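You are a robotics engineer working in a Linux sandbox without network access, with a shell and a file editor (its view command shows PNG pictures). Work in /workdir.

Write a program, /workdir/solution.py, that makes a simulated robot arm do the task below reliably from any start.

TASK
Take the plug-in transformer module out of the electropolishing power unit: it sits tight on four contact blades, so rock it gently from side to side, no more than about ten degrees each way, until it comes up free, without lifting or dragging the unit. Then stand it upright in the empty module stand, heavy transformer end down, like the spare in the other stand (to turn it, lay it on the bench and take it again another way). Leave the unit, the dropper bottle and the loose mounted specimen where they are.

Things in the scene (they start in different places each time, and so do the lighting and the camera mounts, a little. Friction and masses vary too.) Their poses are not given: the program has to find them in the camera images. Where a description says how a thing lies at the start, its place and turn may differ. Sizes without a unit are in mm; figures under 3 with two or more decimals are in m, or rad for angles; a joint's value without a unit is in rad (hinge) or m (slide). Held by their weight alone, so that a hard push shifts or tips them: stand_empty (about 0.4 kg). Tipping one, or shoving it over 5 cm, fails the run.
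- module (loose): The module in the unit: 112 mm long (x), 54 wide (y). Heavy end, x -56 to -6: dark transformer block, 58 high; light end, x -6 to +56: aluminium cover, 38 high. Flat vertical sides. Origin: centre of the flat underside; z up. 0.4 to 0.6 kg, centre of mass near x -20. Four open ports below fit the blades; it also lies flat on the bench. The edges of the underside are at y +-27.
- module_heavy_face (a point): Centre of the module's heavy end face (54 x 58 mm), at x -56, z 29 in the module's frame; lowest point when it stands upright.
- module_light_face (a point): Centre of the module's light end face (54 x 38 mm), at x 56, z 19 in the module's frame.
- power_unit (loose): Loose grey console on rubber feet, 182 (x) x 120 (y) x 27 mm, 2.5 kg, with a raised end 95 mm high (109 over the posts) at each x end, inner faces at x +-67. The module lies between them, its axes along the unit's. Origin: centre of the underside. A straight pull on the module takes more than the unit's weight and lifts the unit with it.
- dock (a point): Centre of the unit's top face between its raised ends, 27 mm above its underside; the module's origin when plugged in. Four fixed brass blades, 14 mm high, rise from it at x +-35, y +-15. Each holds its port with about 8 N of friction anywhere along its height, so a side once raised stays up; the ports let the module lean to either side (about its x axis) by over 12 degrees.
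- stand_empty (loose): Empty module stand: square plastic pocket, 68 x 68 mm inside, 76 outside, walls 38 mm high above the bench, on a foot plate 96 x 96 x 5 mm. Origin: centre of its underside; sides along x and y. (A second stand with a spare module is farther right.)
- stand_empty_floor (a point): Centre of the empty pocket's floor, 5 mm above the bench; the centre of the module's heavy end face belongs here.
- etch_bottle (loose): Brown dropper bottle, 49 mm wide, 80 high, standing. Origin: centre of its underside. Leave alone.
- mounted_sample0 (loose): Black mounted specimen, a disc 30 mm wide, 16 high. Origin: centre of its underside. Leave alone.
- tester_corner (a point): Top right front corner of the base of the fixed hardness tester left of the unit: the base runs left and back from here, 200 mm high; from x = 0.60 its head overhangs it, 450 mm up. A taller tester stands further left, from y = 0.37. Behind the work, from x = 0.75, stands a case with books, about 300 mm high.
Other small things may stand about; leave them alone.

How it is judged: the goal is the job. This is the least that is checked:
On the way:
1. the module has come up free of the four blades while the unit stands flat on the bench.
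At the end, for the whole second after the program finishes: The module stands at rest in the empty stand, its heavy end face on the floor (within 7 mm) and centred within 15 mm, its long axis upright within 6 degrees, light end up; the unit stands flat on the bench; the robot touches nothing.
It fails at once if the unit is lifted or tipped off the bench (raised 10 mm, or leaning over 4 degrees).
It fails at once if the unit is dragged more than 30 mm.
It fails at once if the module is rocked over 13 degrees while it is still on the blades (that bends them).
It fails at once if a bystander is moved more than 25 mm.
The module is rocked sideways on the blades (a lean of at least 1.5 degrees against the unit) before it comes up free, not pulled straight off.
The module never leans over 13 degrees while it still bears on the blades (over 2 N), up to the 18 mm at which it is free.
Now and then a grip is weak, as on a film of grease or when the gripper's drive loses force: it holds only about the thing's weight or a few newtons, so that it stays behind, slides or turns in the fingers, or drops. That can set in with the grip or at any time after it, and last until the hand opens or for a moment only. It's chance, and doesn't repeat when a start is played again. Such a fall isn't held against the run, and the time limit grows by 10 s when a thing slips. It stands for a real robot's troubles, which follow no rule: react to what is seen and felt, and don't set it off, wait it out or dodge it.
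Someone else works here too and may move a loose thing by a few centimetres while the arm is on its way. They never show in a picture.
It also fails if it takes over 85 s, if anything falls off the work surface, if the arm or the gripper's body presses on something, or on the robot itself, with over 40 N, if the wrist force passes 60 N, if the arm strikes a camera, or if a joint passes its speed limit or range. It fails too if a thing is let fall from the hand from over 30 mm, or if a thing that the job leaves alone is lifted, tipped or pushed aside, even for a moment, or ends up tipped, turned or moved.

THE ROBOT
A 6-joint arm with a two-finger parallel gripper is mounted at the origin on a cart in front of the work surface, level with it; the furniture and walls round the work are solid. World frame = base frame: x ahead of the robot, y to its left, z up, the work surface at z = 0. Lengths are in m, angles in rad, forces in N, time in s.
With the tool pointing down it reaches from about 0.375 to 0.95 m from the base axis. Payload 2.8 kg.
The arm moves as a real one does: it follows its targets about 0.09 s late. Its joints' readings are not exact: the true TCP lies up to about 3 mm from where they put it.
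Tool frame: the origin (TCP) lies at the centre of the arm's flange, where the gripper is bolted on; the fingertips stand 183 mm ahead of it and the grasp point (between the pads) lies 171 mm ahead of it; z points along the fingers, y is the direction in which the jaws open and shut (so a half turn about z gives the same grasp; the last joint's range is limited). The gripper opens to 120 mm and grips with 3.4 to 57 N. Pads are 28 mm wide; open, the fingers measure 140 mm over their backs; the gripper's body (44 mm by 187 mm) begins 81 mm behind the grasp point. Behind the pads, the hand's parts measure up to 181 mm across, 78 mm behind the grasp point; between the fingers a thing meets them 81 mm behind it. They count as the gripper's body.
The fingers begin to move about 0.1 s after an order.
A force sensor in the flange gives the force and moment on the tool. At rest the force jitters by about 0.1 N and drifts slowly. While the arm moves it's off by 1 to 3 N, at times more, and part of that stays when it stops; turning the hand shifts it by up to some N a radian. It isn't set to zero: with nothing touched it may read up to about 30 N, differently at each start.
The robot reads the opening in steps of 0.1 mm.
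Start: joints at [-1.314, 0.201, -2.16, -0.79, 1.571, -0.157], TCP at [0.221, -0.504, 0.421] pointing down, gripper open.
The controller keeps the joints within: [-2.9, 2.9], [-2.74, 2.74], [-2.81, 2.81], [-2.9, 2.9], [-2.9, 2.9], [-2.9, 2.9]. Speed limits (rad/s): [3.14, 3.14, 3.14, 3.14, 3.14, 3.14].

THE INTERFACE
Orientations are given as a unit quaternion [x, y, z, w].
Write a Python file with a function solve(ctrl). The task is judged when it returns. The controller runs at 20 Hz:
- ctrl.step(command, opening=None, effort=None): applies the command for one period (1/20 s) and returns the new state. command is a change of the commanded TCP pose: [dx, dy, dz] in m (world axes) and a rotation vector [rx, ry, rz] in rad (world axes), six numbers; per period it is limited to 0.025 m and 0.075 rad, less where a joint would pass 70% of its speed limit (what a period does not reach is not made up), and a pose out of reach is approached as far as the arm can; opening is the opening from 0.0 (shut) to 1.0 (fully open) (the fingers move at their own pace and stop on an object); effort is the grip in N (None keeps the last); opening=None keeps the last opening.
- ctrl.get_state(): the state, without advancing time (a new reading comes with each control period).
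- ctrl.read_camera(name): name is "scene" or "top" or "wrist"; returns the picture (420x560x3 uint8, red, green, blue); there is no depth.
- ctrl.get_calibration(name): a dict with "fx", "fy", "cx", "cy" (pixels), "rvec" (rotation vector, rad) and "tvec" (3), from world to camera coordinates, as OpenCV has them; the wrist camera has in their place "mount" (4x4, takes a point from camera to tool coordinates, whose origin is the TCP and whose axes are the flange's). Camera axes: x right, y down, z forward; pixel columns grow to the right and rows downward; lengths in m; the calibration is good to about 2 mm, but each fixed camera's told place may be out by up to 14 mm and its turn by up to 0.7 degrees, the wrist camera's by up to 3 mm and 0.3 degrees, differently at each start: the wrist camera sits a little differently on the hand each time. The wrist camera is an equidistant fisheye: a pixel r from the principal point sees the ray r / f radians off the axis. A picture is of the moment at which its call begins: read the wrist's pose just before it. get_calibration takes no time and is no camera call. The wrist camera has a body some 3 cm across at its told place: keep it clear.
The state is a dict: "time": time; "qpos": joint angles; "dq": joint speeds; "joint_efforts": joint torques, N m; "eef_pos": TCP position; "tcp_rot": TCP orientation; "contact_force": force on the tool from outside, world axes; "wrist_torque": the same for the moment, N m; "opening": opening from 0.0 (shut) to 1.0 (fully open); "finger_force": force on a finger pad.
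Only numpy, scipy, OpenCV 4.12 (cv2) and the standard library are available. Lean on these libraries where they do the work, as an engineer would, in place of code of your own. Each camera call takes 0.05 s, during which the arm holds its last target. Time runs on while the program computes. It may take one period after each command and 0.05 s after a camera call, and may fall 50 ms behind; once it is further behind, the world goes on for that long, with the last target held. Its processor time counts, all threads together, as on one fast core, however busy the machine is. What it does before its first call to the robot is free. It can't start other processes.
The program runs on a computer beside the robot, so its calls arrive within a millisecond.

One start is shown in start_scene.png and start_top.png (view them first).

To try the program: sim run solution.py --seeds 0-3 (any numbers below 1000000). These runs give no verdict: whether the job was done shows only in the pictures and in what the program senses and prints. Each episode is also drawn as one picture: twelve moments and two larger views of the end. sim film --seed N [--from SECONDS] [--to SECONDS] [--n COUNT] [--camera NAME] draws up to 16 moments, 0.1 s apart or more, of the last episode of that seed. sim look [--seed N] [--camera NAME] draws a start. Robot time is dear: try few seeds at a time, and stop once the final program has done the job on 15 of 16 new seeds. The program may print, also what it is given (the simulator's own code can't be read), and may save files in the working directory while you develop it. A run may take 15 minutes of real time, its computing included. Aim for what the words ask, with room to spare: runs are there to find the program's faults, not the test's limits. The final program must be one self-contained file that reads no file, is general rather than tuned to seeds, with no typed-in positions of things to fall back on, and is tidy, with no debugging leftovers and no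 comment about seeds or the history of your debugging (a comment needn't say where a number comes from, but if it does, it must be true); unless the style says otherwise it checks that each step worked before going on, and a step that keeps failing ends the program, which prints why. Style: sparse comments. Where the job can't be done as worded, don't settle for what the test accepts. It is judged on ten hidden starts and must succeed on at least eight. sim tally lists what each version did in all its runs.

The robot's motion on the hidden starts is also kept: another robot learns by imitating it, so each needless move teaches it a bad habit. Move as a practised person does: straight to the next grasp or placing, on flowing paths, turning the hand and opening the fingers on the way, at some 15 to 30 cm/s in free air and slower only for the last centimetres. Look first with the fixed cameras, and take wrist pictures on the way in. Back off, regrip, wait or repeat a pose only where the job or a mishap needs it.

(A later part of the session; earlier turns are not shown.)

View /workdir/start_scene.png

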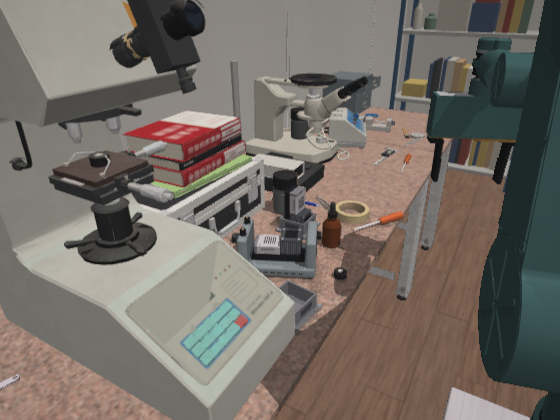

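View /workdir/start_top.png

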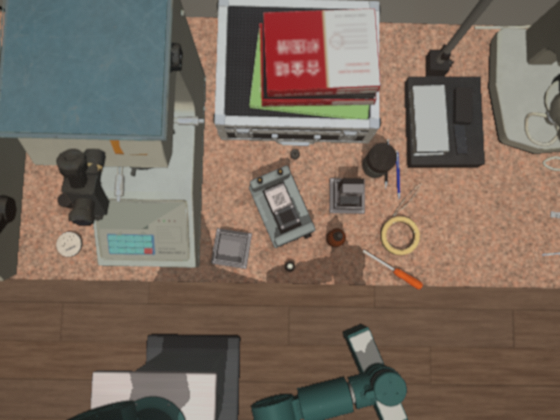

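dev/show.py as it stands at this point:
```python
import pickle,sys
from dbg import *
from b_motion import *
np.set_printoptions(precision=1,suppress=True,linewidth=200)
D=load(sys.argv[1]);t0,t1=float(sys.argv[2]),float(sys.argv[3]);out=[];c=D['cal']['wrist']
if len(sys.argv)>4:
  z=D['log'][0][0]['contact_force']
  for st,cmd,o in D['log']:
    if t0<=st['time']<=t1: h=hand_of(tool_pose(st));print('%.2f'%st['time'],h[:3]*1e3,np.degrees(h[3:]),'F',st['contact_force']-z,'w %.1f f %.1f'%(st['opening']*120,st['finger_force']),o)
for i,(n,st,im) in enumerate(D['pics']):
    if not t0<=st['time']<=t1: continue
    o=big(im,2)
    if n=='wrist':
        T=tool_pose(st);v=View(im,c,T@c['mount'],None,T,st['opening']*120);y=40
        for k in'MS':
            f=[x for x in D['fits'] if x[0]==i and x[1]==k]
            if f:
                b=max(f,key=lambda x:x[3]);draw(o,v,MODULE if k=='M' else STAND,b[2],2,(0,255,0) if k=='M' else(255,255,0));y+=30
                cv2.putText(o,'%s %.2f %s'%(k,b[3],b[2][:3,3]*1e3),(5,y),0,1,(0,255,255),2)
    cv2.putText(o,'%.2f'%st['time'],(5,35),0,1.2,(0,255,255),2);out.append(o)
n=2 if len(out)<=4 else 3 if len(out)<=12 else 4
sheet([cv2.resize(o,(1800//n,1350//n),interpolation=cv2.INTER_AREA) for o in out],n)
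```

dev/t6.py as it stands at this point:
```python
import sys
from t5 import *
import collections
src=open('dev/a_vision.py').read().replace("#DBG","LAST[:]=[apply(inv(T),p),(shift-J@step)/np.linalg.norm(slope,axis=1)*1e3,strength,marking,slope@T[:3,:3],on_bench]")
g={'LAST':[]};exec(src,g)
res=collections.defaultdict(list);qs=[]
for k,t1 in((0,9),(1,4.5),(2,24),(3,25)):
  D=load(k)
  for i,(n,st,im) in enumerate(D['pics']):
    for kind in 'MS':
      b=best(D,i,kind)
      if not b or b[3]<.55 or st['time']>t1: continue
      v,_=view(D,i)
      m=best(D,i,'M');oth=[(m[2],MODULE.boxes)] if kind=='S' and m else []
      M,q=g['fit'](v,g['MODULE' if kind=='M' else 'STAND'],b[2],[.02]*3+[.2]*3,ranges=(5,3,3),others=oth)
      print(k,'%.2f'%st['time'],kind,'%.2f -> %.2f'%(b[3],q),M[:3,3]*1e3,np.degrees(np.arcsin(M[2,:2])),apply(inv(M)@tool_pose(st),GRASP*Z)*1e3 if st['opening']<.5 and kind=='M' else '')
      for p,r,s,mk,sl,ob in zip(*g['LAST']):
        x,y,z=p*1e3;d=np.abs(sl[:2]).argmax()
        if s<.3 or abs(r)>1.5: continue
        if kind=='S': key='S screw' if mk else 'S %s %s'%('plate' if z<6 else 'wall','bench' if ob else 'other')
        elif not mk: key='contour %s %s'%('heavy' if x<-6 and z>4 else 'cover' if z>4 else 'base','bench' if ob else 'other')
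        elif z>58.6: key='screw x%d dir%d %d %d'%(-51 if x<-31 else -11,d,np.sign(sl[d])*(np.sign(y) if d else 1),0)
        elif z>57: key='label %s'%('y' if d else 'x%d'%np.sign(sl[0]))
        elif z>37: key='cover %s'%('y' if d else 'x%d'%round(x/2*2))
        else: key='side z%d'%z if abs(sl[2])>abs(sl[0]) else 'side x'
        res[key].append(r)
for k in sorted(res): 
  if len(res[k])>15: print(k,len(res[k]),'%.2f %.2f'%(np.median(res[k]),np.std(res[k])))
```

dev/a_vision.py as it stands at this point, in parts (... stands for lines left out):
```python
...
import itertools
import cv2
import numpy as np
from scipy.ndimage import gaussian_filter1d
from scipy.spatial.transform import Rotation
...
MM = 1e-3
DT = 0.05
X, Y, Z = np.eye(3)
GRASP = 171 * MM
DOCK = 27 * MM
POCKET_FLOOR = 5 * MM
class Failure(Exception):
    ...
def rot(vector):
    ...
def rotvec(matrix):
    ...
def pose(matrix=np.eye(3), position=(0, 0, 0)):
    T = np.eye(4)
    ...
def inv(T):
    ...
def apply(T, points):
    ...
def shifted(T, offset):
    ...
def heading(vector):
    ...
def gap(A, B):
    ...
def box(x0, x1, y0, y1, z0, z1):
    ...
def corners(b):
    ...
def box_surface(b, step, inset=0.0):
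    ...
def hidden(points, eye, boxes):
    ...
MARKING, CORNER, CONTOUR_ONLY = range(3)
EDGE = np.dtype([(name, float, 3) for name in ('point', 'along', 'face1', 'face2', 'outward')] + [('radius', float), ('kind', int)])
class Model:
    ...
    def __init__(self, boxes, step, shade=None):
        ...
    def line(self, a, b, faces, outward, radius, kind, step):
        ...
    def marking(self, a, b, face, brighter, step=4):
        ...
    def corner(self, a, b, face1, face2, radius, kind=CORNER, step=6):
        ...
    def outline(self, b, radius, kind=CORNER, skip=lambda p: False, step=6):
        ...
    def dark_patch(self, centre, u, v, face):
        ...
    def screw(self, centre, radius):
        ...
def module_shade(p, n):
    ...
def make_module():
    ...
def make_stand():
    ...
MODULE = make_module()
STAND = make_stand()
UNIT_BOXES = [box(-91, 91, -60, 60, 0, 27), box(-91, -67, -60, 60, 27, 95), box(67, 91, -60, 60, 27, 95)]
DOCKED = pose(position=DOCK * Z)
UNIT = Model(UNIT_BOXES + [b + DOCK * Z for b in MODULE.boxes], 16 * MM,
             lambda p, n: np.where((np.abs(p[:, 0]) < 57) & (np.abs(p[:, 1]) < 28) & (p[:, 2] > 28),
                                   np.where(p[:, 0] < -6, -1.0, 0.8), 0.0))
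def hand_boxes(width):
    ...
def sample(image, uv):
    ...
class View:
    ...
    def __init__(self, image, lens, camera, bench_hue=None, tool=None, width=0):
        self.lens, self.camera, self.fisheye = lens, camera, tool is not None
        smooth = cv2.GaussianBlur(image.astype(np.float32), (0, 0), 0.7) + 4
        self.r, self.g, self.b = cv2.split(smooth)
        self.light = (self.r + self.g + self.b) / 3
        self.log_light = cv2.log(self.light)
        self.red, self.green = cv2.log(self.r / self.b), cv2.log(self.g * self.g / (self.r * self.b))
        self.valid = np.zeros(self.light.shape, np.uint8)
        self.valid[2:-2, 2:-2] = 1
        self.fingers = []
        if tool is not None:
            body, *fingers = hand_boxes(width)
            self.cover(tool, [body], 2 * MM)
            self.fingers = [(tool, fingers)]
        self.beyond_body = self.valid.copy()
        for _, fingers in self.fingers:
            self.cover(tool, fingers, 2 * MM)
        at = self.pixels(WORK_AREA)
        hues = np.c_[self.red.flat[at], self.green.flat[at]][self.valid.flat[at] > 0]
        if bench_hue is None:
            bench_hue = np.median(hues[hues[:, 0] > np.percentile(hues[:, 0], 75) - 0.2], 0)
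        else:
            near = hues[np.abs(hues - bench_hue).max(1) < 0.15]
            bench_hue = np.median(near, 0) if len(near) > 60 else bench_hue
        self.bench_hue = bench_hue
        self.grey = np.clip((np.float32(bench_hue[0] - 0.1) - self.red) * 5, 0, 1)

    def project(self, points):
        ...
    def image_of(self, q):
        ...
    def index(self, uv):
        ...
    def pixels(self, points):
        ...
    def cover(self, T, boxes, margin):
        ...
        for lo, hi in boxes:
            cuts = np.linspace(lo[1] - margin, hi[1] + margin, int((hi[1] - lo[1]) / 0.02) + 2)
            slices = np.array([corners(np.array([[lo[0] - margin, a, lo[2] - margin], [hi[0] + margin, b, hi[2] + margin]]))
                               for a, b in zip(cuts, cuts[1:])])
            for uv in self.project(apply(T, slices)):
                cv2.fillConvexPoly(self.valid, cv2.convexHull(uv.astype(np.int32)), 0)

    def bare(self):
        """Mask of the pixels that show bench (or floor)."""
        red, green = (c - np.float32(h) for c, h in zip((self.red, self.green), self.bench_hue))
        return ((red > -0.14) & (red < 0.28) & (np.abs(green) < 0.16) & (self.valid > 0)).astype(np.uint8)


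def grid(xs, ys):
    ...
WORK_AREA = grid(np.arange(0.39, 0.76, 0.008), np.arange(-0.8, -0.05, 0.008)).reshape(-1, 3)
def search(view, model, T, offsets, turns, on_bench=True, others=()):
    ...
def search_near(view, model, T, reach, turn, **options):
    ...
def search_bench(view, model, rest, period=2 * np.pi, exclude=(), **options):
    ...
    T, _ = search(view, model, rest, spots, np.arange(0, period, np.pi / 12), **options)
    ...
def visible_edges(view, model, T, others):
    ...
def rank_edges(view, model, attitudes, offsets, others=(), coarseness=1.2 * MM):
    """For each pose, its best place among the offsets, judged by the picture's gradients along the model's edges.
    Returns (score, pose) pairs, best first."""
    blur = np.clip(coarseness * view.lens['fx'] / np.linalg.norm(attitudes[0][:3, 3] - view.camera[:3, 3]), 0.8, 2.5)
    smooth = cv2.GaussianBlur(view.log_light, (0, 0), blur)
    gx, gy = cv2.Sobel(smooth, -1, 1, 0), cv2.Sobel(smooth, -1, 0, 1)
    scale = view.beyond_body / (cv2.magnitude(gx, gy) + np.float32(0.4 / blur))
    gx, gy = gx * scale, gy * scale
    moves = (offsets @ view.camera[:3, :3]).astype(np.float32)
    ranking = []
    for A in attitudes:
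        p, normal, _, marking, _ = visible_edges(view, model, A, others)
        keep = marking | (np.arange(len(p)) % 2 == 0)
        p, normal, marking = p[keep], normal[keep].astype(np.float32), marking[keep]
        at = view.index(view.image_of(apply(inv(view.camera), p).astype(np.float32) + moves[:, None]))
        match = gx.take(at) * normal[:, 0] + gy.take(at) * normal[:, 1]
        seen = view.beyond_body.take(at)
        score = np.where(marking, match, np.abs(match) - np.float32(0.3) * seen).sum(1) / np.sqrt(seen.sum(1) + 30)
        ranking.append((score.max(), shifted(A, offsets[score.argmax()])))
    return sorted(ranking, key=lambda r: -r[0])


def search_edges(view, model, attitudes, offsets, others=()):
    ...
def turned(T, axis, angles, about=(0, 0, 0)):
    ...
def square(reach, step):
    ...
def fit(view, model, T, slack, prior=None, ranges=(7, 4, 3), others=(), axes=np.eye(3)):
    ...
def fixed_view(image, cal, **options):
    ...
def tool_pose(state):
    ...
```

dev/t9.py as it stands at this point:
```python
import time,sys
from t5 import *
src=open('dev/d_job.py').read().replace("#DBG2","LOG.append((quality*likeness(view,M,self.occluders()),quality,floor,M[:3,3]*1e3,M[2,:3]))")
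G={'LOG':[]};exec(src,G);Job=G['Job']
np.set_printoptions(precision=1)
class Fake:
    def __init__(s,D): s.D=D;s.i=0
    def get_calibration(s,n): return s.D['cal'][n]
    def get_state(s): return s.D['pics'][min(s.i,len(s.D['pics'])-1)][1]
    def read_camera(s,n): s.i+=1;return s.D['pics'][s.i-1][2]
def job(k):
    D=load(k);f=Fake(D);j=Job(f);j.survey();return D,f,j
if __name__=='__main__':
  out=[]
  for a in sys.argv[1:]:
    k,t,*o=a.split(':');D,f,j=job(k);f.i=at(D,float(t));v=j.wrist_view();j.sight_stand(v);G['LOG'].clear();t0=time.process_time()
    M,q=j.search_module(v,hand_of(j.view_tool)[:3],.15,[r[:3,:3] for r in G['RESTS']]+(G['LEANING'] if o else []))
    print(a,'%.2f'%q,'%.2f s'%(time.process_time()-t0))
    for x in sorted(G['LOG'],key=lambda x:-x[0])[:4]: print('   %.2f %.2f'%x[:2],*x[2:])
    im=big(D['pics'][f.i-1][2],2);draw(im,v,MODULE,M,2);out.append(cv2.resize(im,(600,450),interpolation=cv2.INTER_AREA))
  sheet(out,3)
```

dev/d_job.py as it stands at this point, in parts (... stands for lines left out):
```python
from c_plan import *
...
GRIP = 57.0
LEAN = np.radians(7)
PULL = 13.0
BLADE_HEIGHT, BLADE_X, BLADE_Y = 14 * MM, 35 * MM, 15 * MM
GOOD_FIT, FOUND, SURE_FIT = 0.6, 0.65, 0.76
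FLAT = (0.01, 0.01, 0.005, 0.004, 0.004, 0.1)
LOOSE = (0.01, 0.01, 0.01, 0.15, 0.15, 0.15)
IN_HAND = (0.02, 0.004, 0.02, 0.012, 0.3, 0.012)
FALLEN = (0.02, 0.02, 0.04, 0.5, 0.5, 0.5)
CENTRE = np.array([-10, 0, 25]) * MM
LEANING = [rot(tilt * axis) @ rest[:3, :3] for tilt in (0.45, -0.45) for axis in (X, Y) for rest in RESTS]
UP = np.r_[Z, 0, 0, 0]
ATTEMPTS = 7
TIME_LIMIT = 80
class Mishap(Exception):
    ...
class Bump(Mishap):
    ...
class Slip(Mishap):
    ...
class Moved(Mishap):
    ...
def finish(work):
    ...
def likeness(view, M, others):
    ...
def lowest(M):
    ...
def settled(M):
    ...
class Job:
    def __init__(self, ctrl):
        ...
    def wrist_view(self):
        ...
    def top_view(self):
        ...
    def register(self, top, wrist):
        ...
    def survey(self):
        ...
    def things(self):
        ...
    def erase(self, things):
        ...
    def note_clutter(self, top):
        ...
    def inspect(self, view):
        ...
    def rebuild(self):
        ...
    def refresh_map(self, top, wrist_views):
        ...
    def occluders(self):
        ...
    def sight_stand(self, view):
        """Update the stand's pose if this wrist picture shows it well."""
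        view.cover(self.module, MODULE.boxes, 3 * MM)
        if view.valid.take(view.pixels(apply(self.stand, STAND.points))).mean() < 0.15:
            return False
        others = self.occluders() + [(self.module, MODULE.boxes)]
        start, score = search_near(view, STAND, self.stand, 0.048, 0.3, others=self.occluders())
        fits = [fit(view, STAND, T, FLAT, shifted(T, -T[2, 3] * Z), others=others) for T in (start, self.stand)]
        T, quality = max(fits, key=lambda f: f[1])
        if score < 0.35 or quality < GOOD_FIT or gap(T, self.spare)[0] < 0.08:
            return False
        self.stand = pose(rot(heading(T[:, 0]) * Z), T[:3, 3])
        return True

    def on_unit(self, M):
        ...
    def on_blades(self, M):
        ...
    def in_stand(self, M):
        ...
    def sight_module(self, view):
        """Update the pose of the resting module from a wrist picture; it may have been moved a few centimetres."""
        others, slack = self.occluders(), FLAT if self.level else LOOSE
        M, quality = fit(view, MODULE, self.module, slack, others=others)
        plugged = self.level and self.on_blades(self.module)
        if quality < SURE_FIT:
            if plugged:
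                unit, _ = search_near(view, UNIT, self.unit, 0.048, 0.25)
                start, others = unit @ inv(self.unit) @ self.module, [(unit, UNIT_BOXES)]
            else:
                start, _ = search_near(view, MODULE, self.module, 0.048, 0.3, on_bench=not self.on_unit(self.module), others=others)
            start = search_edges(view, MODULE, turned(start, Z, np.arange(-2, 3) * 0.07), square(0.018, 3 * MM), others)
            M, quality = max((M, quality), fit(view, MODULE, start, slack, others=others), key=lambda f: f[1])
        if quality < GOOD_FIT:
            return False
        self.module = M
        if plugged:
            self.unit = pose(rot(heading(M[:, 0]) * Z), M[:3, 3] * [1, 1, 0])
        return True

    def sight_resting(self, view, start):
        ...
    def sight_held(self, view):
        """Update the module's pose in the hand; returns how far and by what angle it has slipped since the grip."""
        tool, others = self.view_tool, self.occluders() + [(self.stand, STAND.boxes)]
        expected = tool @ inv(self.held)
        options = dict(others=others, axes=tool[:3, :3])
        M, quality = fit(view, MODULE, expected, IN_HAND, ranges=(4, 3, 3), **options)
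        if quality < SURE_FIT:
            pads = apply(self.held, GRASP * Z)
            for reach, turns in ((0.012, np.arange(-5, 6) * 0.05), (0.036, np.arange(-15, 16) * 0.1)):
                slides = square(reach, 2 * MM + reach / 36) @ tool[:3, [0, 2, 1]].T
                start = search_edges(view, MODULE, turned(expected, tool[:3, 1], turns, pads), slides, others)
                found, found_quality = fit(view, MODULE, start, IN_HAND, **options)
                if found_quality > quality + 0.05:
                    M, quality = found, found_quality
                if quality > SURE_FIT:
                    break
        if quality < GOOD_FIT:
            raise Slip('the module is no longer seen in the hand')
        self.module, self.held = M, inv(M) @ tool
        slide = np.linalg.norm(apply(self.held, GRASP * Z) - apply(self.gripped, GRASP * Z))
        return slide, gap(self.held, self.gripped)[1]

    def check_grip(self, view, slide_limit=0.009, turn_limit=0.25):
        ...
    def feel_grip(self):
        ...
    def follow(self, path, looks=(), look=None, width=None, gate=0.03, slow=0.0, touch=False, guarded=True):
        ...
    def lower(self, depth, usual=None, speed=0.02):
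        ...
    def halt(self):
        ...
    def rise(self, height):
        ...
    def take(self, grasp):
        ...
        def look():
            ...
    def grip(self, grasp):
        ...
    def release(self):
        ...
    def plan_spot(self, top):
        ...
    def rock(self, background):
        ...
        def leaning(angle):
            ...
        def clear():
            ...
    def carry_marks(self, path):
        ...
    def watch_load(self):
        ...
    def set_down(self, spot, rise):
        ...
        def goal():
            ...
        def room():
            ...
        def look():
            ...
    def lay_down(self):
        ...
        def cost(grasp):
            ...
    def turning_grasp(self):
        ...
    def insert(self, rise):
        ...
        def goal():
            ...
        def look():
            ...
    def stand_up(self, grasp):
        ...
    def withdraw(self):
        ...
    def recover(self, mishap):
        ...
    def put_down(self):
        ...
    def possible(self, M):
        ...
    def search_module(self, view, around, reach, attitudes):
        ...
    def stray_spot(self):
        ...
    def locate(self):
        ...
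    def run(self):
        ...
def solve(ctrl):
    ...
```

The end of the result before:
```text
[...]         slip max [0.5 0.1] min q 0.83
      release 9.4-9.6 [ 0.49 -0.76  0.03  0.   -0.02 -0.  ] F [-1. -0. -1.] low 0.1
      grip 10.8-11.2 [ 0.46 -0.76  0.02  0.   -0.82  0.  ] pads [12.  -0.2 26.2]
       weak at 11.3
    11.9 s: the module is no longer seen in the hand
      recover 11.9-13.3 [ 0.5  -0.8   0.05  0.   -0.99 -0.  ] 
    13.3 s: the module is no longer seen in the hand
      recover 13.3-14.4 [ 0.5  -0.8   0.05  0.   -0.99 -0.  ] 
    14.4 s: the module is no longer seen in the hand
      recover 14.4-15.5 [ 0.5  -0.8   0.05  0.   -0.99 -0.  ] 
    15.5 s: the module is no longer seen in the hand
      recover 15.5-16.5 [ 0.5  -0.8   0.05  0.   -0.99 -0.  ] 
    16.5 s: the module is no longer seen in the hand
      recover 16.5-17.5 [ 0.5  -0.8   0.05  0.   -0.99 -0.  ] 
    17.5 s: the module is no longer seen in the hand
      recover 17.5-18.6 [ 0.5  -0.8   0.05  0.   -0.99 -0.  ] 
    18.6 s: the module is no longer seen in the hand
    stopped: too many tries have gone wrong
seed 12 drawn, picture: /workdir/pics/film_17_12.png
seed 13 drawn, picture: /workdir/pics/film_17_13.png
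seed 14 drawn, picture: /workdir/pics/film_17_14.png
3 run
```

```bash
cd /workdir; python3 dev/show.py 9 12.4 21; cp m.png m2.png;  python3 dev/show.py 9 18.5 21 log; python3 dev/show.py 8 11 14.2; cp m.png m3.png; python3 dev/show.py 7 9.5 17
```

View /workdir/m2.png

View /workdir/m3.png

```text
18.52 [ 445.7 -247.3  188.5] [-102.8   19.7   -0.2] F [ 0.1 -1.9 -5.9] w 53.7 f 57.0 None
18.70 [ 441.2 -225.2  178.1] [-106.4   19.8   -0.6] F [-1.7 -0.3 -7.6] w 53.7 f 57.0 None
18.75 [ 446.4 -226.9  182.2] [-107.3   19.3    0.6] F [ 2.  -5.9 -1.2] w 53.7 f 57.0 None
18.80 [ 448.3 -219.8  181.9] [-108.8   19.2    1.3] F [ 3.5 -4.7  1.8] w 53.7 f 57.0 None
18.85 [ 444.8 -207.1  176.1] [-110.8   19.5    0.9] F [ 0.9 -0.7 -4. ] w 53.7 f 57.0 None
18.95 [ 437.8 -184.1  164.1] [-113.9   20.     0. ] F [-0.6  4.7 -7.7] w 53.7 f 57.0 None
19.00 [ 437.2 -181.5  161.9] [-115.1   19.6    0.1] F [-1.3 -2.7 -5.1] w 53.7 f 57.0 None
19.05 [ 440.3 -177.2  160.8] [-116.1   19.7    1. ] F [ 2.3 -2.1 -0.1] w 53.7 f 57.0 None
19.10 [ 439.9 -171.1  154.8] [-117.    19.9    1. ] F [ 2.   1.2 -1.7] w 53.7 f 57.0 None
19.20 [ 434.7 -163.3  138.7] [-118.4   20.    -0.1] F [ 0.6  1.9 -7.2] w 53.7 f 57.0 None
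19.25 [ 433.3 -162.8  136.7] [-118.5   20.    -0.2] F [-0.9  1.8 -6.5] w 53.7 f 57.0 None
19.30 [ 433.6 -165.9  137.9] [-118.3   20.1    0.3] F [ 2.2  2.5 -0.5] w 53.7 f 57.0 None
19.35 [ 432.1 -171.2  137.4] [-118.3   19.9    0.7] F [ 0.8 -1.1 -1.7] w 53.7 f 57.0 None
19.40 [ 429.6 -173.9  134.5] [-118.4   19.9    0.7] F [ 1.1  0.6 -3.4] w 53.7 f 57.0 None
19.45 [ 426.3 -175.4  130.1] [-118.7   20.     0.4] F [-0.2 -0.3 -3.8] w 53.7 f 57.0 None
19.50 [ 424.  -176.1  125.9] [-118.8   20.1    0.2] F [ 0.7 -0.2 -4.6] w 53.7 f 57.0 None
19.55 [ 422.6 -176.8  122.2] [-118.9   20.1    0.1] F [-0.5  0.6 -4.2] w 53.7 f 57.0 None
19.60 [ 424.2 -178.   121.1] [-118.9   20.3    0.5] F [-5.7  1.8 17.3] w 53.7 f 57.0 None
19.65 [ 427.1 -179.4  121.1] [-118.7   20.4    1.2] F [-7.3  2.1 35.2] w 53.7 f 57.1 None
19.70 [ 429.7 -180.6  121. ] [-118.7   20.6    1.8] F [-12.    2.6  51.6] w 53.7 f 57.2 None
19.75 [ 430.9 -181.   121.2] [-118.6   20.8    2. ] F [-1.3 -1.1 31. ] w 53.7 f 57.0 None
19.80 [ 430.8 -180.8  121.3] [-118.5   20.8    2. ] F [-1.  -2.3 27.5] w 53.7 f 57.0 None
19.85 [ 430.8 -180.8  121.3] [-118.6   20.9    2. ] F [-0.7 -2.6 26.4] w 53.7 f 57.0 None
19.90 [ 430.8 -180.8  121.3] [-118.6   20.9    2.1] F [-0.6 -2.7 25.5] w 53.7 f 57.0 None
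19.95 [ 430.5 -180.7  121.4] [-118.5   20.9    2. ] F [ 3.9 -2.4 14.1] w 53.7 f 57.0 None
20.00 [ 428.7 -179.9  121.4] [-118.7   20.8    1.6] F [ 3.5 -1.9  7.5] w 53.7 f 57.0 None
20.05 [ 425.1 -178.1  121.3] [-118.9   20.6    0.8] F [ 0.5  1.6 -4.4] w 53.7 f 57.0 None
20.10 [ 424.7 -177.5  121.6] [-118.9   20.6    0.8] F [-1.2  0.6 -1.7] w 53.7 f 57.0 None
20.15 [ 427.2 -178.5  121.1] [-118.9   21.     1.2] F [-4.9 -0.  18. ] w 53.7 f 57.0 None
20.20 [ 427.9 -178.7  121.1] [-118.8   21.     1.4] F [-5.6  0.6 21.5] w 53.7 f 57.1 None
20.25 [ 428.1 -178.8  121.1] [-118.8   21.     1.5] F [-5.3  0.9 20.4] w 53.7 f 57.1 None
20.30 [ 428.2 -178.8  121.1] [-118.8   21.     1.5] F [-5.7  1.7 21.8] w 53.7 f 57.1 None
20.35 [ 428.4 -178.9  121.1] [-118.8   21.     1.5] F [-6.7  1.4 26.8] w 53.7 f 57.1 None
20.40 [ 428.9 -179.2  121. ] [-118.8   21.     1.6] F [-7.5  2.1 35.5] w 53.7 f 57.1 None
20.45 [ 429.2 -179.5  120.9] [-118.8   21.     1.7] F [-8.8  3.5 44. ] w 53.7 f 57.2 None
20.50 [ 429.6 -179.9  120.8] [-118.8   20.9    1.8] F [-8.   4.  48.6] w 53.7 f 57.2 None
20.60 [ 429.1 -181.9  120. ] [-118.7   20.5    1.8] F [-5.6  0.5 47.7] w 53.8 f 57.1 None
20.65 [ 429.1 -182.3  119.8] [-118.7   20.4    1.9] F [-10.5   1.5  59.2] w 53.8 f 57.2 0.6666666666666666
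```

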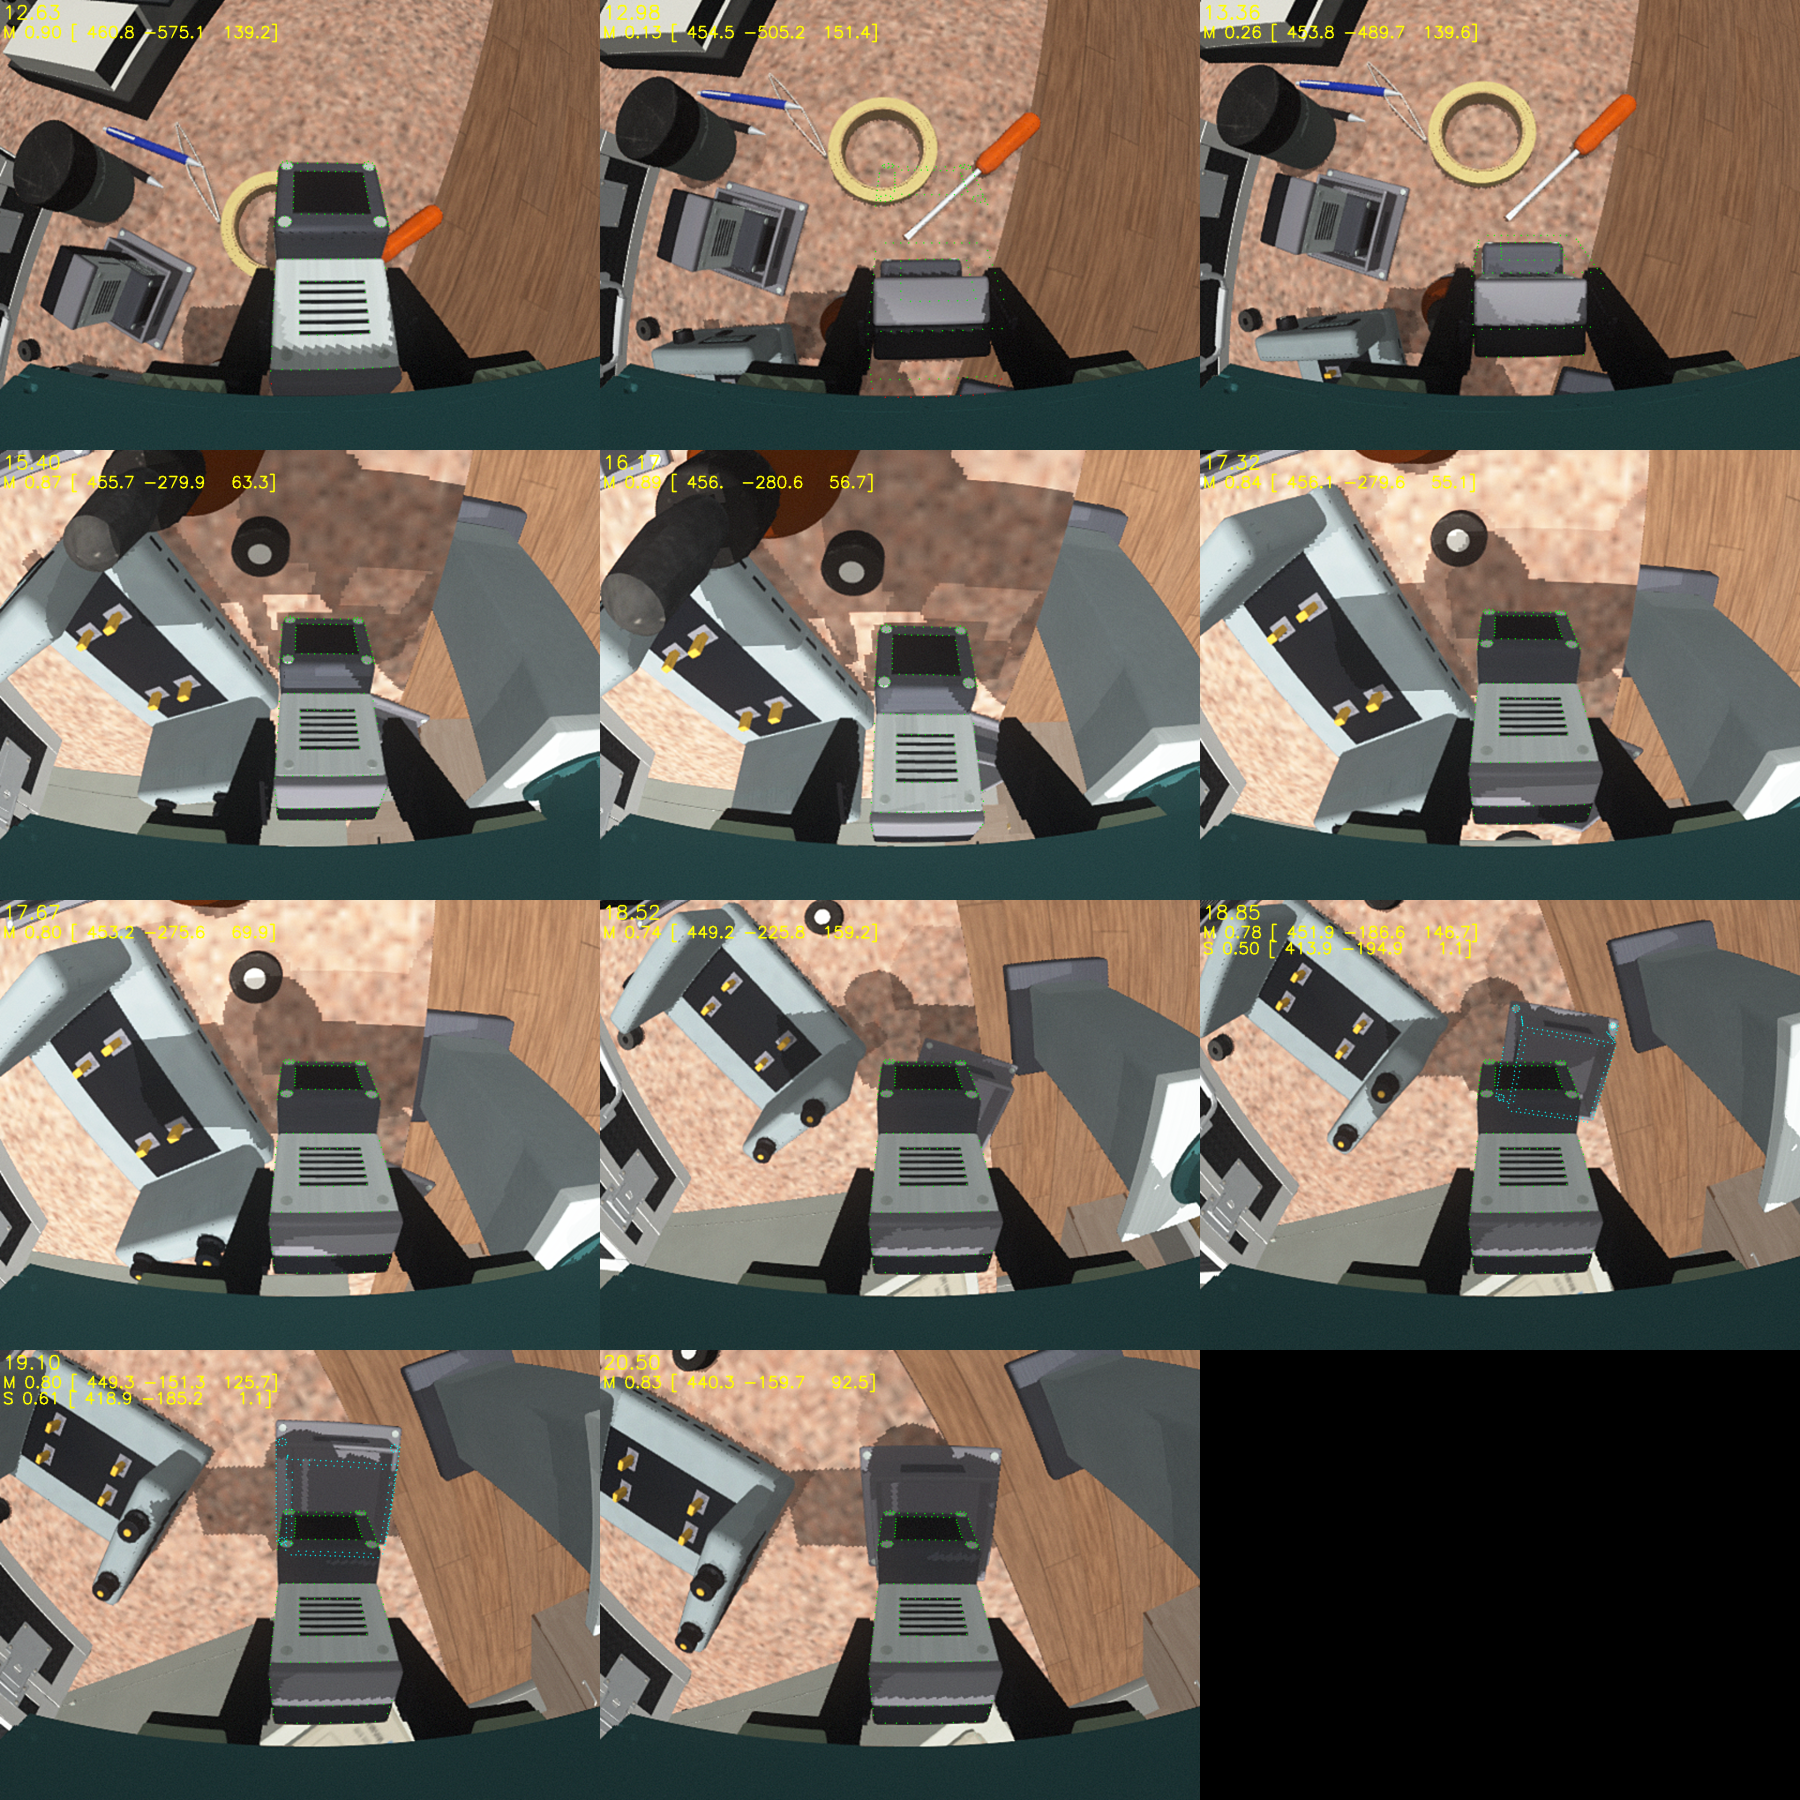

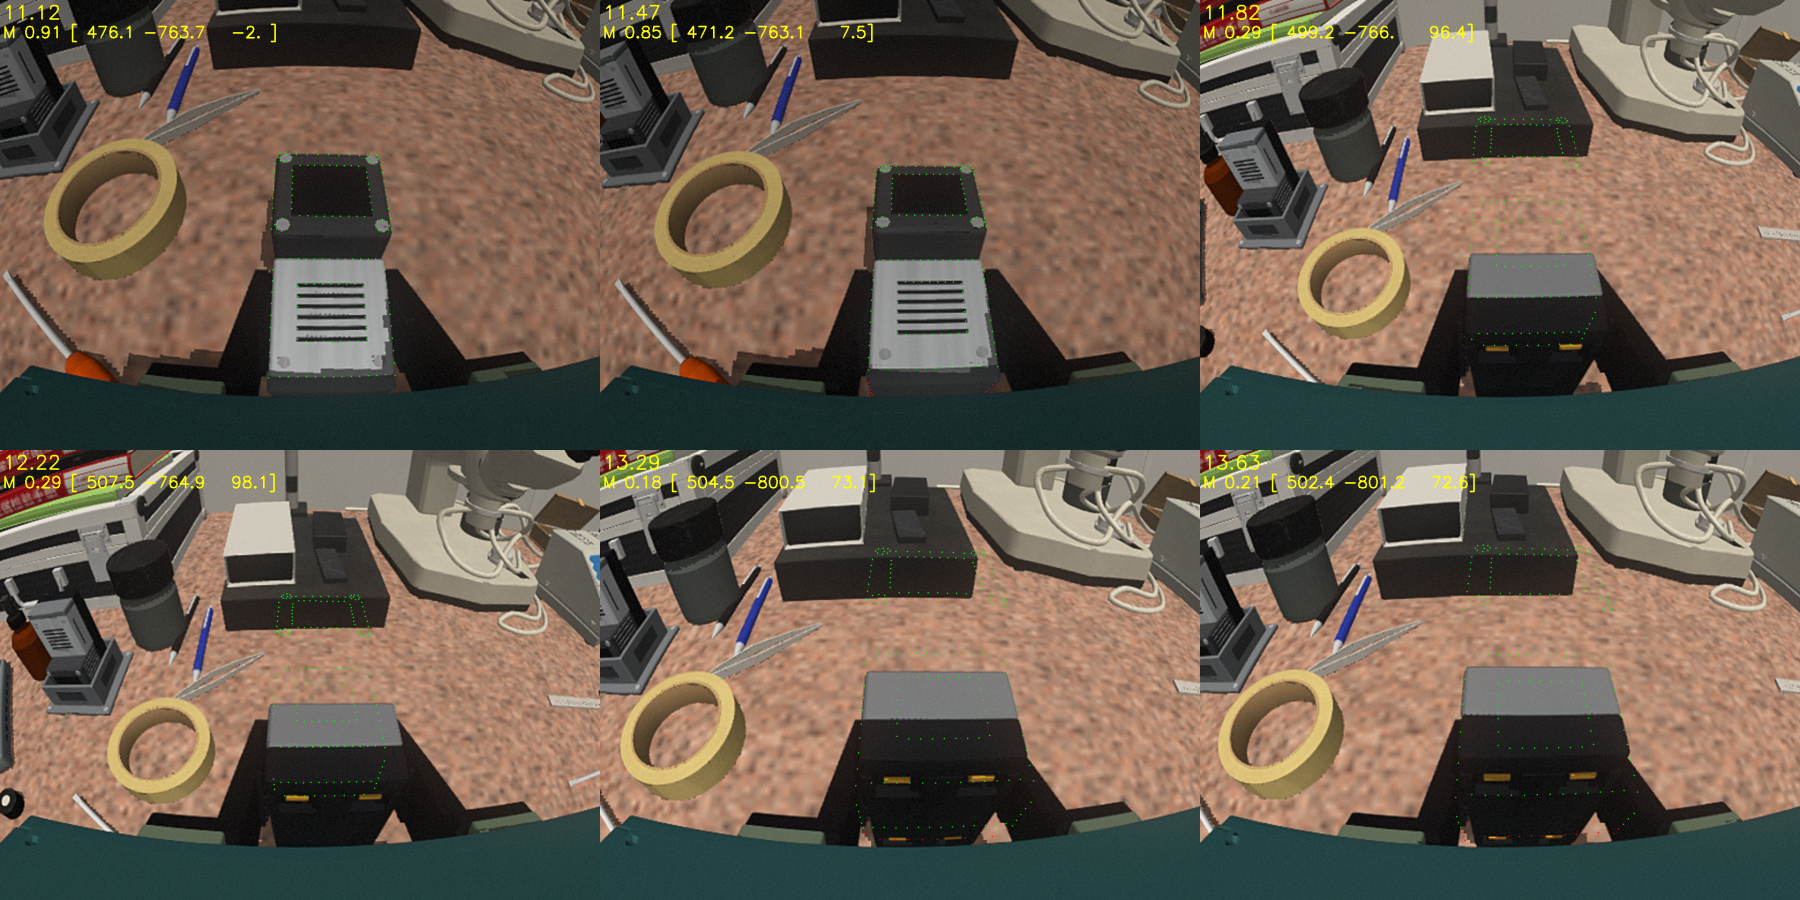

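```bash
cd /workdir; python3 - <<'E'
s=open('dev/a_vision.py').read()
a=s.index("    smooth = cv2.GaussianBlur(view.log_light, (0, 0), blur)");b=s.index("    return sorted(ranking")
s=s[:a]+'''    (gx, gy), (hx, hy) = view.directions(round(2 * blur) / 2)
    moves = (offsets @ view.camera[:3, :3]).astype(np.float32)
    ranking = []
    for A in attitudes:
        p, normal, _, marking, _ = visible_edges(view, model, A, others)
        keep = marking | (np.arange(len(p)) % 2 == 0)
        p, (nx, ny), marking = p[keep], normal[keep].T.astype(np.float32), marking[keep]
        at = view.index(view.image_of(apply(inv(view.camera), p).astype(np.float32) + moves[:, None]))
        match, seen, rim = gx.take(at) * nx + gy.take(at) * ny, view.beyond_body.take(at), at[:, ~marking]
        outline = np.maximum(np.abs(match[:, ~marking]) - np.float32(0.3) * seen[:, ~marking],
                             -1.5 * (hx.take(rim) * nx[~marking] + hy.take(rim) * ny[~marking]) - np.float32(0.3))
        score = (match[:, marking].sum(1) + outline.sum(1)) / np.sqrt(seen.sum(1) + 30)
        ranking.append((score.max(), shifted(A, offsets[score.argmax()])))
'''+s[b:]
s=s.replace("    def bare(self):",'''    def directions(self, blur):
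        """Near-unit gradients of brightness and of greyness."""
        if blur not in self.gradients:
            self.gradients[blur] = []
            for image, floor in ((self.log_light, 0.4), (self.grey, 0.8)):
                smooth = cv2.GaussianBlur(image, (0, 0), blur)
                gx, gy = cv2.Sobel(smooth, -1, 1, 0), cv2.Sobel(smooth, -1, 0, 1)
                scale = self.beyond_body / (cv2.magnitude(gx, gy) + np.float32(floor / blur))
                self.gradients[blur].append((gx * scale, gy * scale))
        return self.gradients[blur]

    def bare(self):''').replace("        self.fingers = []\n","        self.fingers, self.gradients = [], {}\n")
open('dev/a_vision.py','w').write(s)

s=open('dev/d_job.py').read()
a=s.index("        start, score = search_near(view, STAND, self.stand, 0.048");b=s.index("        self.stand = pose(rot(heading(T[:, 0])")
s=s[:a]+'''        T, quality = fit(view, STAND, self.stand, FLAT, self.stand * [[1], [1], [1], [1]] - pose(0, self.stand[2, 3] * Z) + pose(0), others=others)
        if quality < SURE_FIT:
            start, _ = search_near(view, STAND, self.stand, 0.048, 0.3, others=self.occluders())
            start = search_edges(view, STAND, turned(start, Z, np.arange(-2, 3) * 0.06), square(0.018, 2.5 * MM), others)
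            T, quality = max((T, quality), fit(view, STAND, start, FLAT, others=others), key=lambda f: f[1])
        if quality < FOUND or gap(T, self.spare)[0] < 0.08:
            return False
'''+s[b:]
s=s.replace("self.stand * [[1], [1], [1], [1]] - pose(0, self.stand[2, 3] * Z) + pose(0)","shifted(self.stand, -self.stand[2, 3] * Z)")
a=s.index("        if quality < SURE_FIT:\n            pads");b=s.index("        if quality < GOOD_FIT:\n            raise Slip")
s=s[:a]+'''        pads = apply(self.held, GRASP * Z)
        for reach, step, turns in ((0.012, 2 * MM, np.arange(-5, 6) * 0.05), (0.048, 3 * MM, np.arange(-18, 19) * 0.1)):
            if quality > SURE_FIT - 0.05:
                break
            slides = square(reach, step) @ tool[:3, [0, 2, 1]].T
            ranking = rank_edges(view, MODULE, turned(expected, tool[:3, 1], turns, pads), slides, others)
            for _, start in ranking[:int(reach / step / 3)]:
                found, found_quality = fit(view, MODULE, start, IN_HAND, **options)
                if found_quality * likeness(view, found, others) ** 0.5 > quality + 0.03:
                    M, quality = found, found_quality
'''+s[b:]
open('dev/d_job.py','w').write(s)
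E
cat > dev/t10.py <<'E'
from t9 import *
out=[]
for k,t0,ts in((9,12.63,(12.98,13.36)),(8,11.47,(11.82,12.22,13.29))):
  for t in ts:
    D,f,j=job(k);i=at(D,t0);j.held=j.gripped=inv(best(D,i)[2])@tool_pose(D['pics'][i][1]);f.i=at(D,t);v=j.wrist_view();c=time.process_time()
    try: print(k,t,j.sight_held(v),apply(j.held,GRASP*Z)*1e3,j.module[2,:3],time.process_time()-c)
    except Exception as e: print(k,t,e)
    im=big(D['pics'][f.i-1][2],2);draw(im,v,MODULE,j.module,2);out.append(cv2.resize(im,(600,450),interpolation=cv2.INTER_AREA))
sheet(out,3)
# stand: every wrist picture, from displaced priors
rng=np.random.default_rng(0);Q=[]
_f=G['fit']
def ff(*a,**k):
    r=_f(*a,**k);Q.append(r[1]);return r
G['fit']=ff
for k in(4,5,6,7,9,10):
    D,f,j=job(k);S=[x for x in D['fits'] if x[1]=='S' and x[3]>.7];S0=S[-1][2] if S else j.stand;row=[]
    for i,(n,st,im) in enumerate(D['pics']):
        b=best(D,i)
        if n!='wrist' or not b or st['time']<8 or st['opening']>.5: continue
        f.i=i;v=j.wrist_view();j.module=b[2];a=rng.uniform(0,7);j.stand=turned(shifted(S0,.03*np.array([np.cos(a),np.sin(a),0])),Z,[rng.uniform(-.2,.2)])[0];Q.clear();c=time.process_time()
        ok=j.sight_stand(v)
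        if Q: row.append('%.1f:%.2f%s'%(st['time'],max(Q),'(%.0f,%.0f)'%tuple((j.stand-S0)[:2,3]*1e3) if ok else ''))
    print(k,*row,'cpu %.3f'%(time.process_time()-c))
E
OPENBLAS_NUM_THREADS=1 python3 dev/t10.py;cp m.png m2.png; OPENBLAS_NUM_THREADS=1 python3 dev/t9.py 1:5.52 1:9.71 2:28.5 2:33 2:37 2:42.2 3:15.25 5:20.85| grep -v '^  '
```

View /workdir/m2.png

```text
9 12.98 (np.float64(0.02742582265334146), np.float64(1.170582229524879)) [40.2 -1.5 26.4] [ 1.   0.  -0.2] 0.270138561
9 13.36 (np.float64(0.030769303651468915), np.float64(0.9990670716331903)) [43.4 -1.6 24.4] [ 1.   0.  -0.1] 0.2766896270000001
8 11.82 (np.float64(0.013014560216195896), np.float64(1.6267259781428425)) [25.  -0.  32.9] [ 1.  -0.  -0.1] 0.25595932499999985
8 12.22 (np.float64(0.013258869993416317), np.float64(1.6355041124099683)) [25.3 -0.  32.9] [ 1.  -0.  -0.1] 0.2919246699999998
8 13.29 (np.float64(0.011575922165119712), np.float64(1.59458118274952)) [ 3.1 -0.1 34.4] [ 1.  0. -0.] 0.2638920020000004
4 13.0:0.80(-0,0) 13.3:0.78(-0,-0) cpu 0.040
5 12.4:0.85(0,1) 13.0:0.94(-0,0) 14.3:0.53 14.6:0.29 18.3:0.91(0,1) 23.3:0.90(-0,1) 23.6:0.93(-0,1) 24.6:0.91(-0,0) 25.0:0.83(1,0) 25.3:0.93(1,-0) 29.4:0.20 30.4:0.88(1,1) 30.6:0.73(2,-3) 35.8:0.86(1,1) 36.0:0.82(1,1) cpu 0.037
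6 8.5:0.82(-0,-6) 16.1:0.82(0,0) 16.4:0.74(0,0) 16.6:0.72(1,-1) cpu 0.038
7 13.9:0.83(-0,0) 14.2:0.93(-0,-0) cpu 0.040
9 20.5:0.64 cpu 0.040
10 8.3:0.87(-1,3) 8.6:0.92(-0,3) 11.7:0.18 13.2:0.86(-1,4) 13.9:0.91(-0,1) 14.2:0.87(-0,0) 14.5:0.87(0,-0) cpu 0.039
1:5.52 0.34 1.22 s
1:9.71 0.30 1.08 s
2:28.5 0.89 0.45 s
2:33 0.95 0.54 s
2:37 0.82 0.47 s
2:42.2 0.39 0.81 s
3:15.25 0.95 0.17 s
5:20.85 0.68 1.45 s
```

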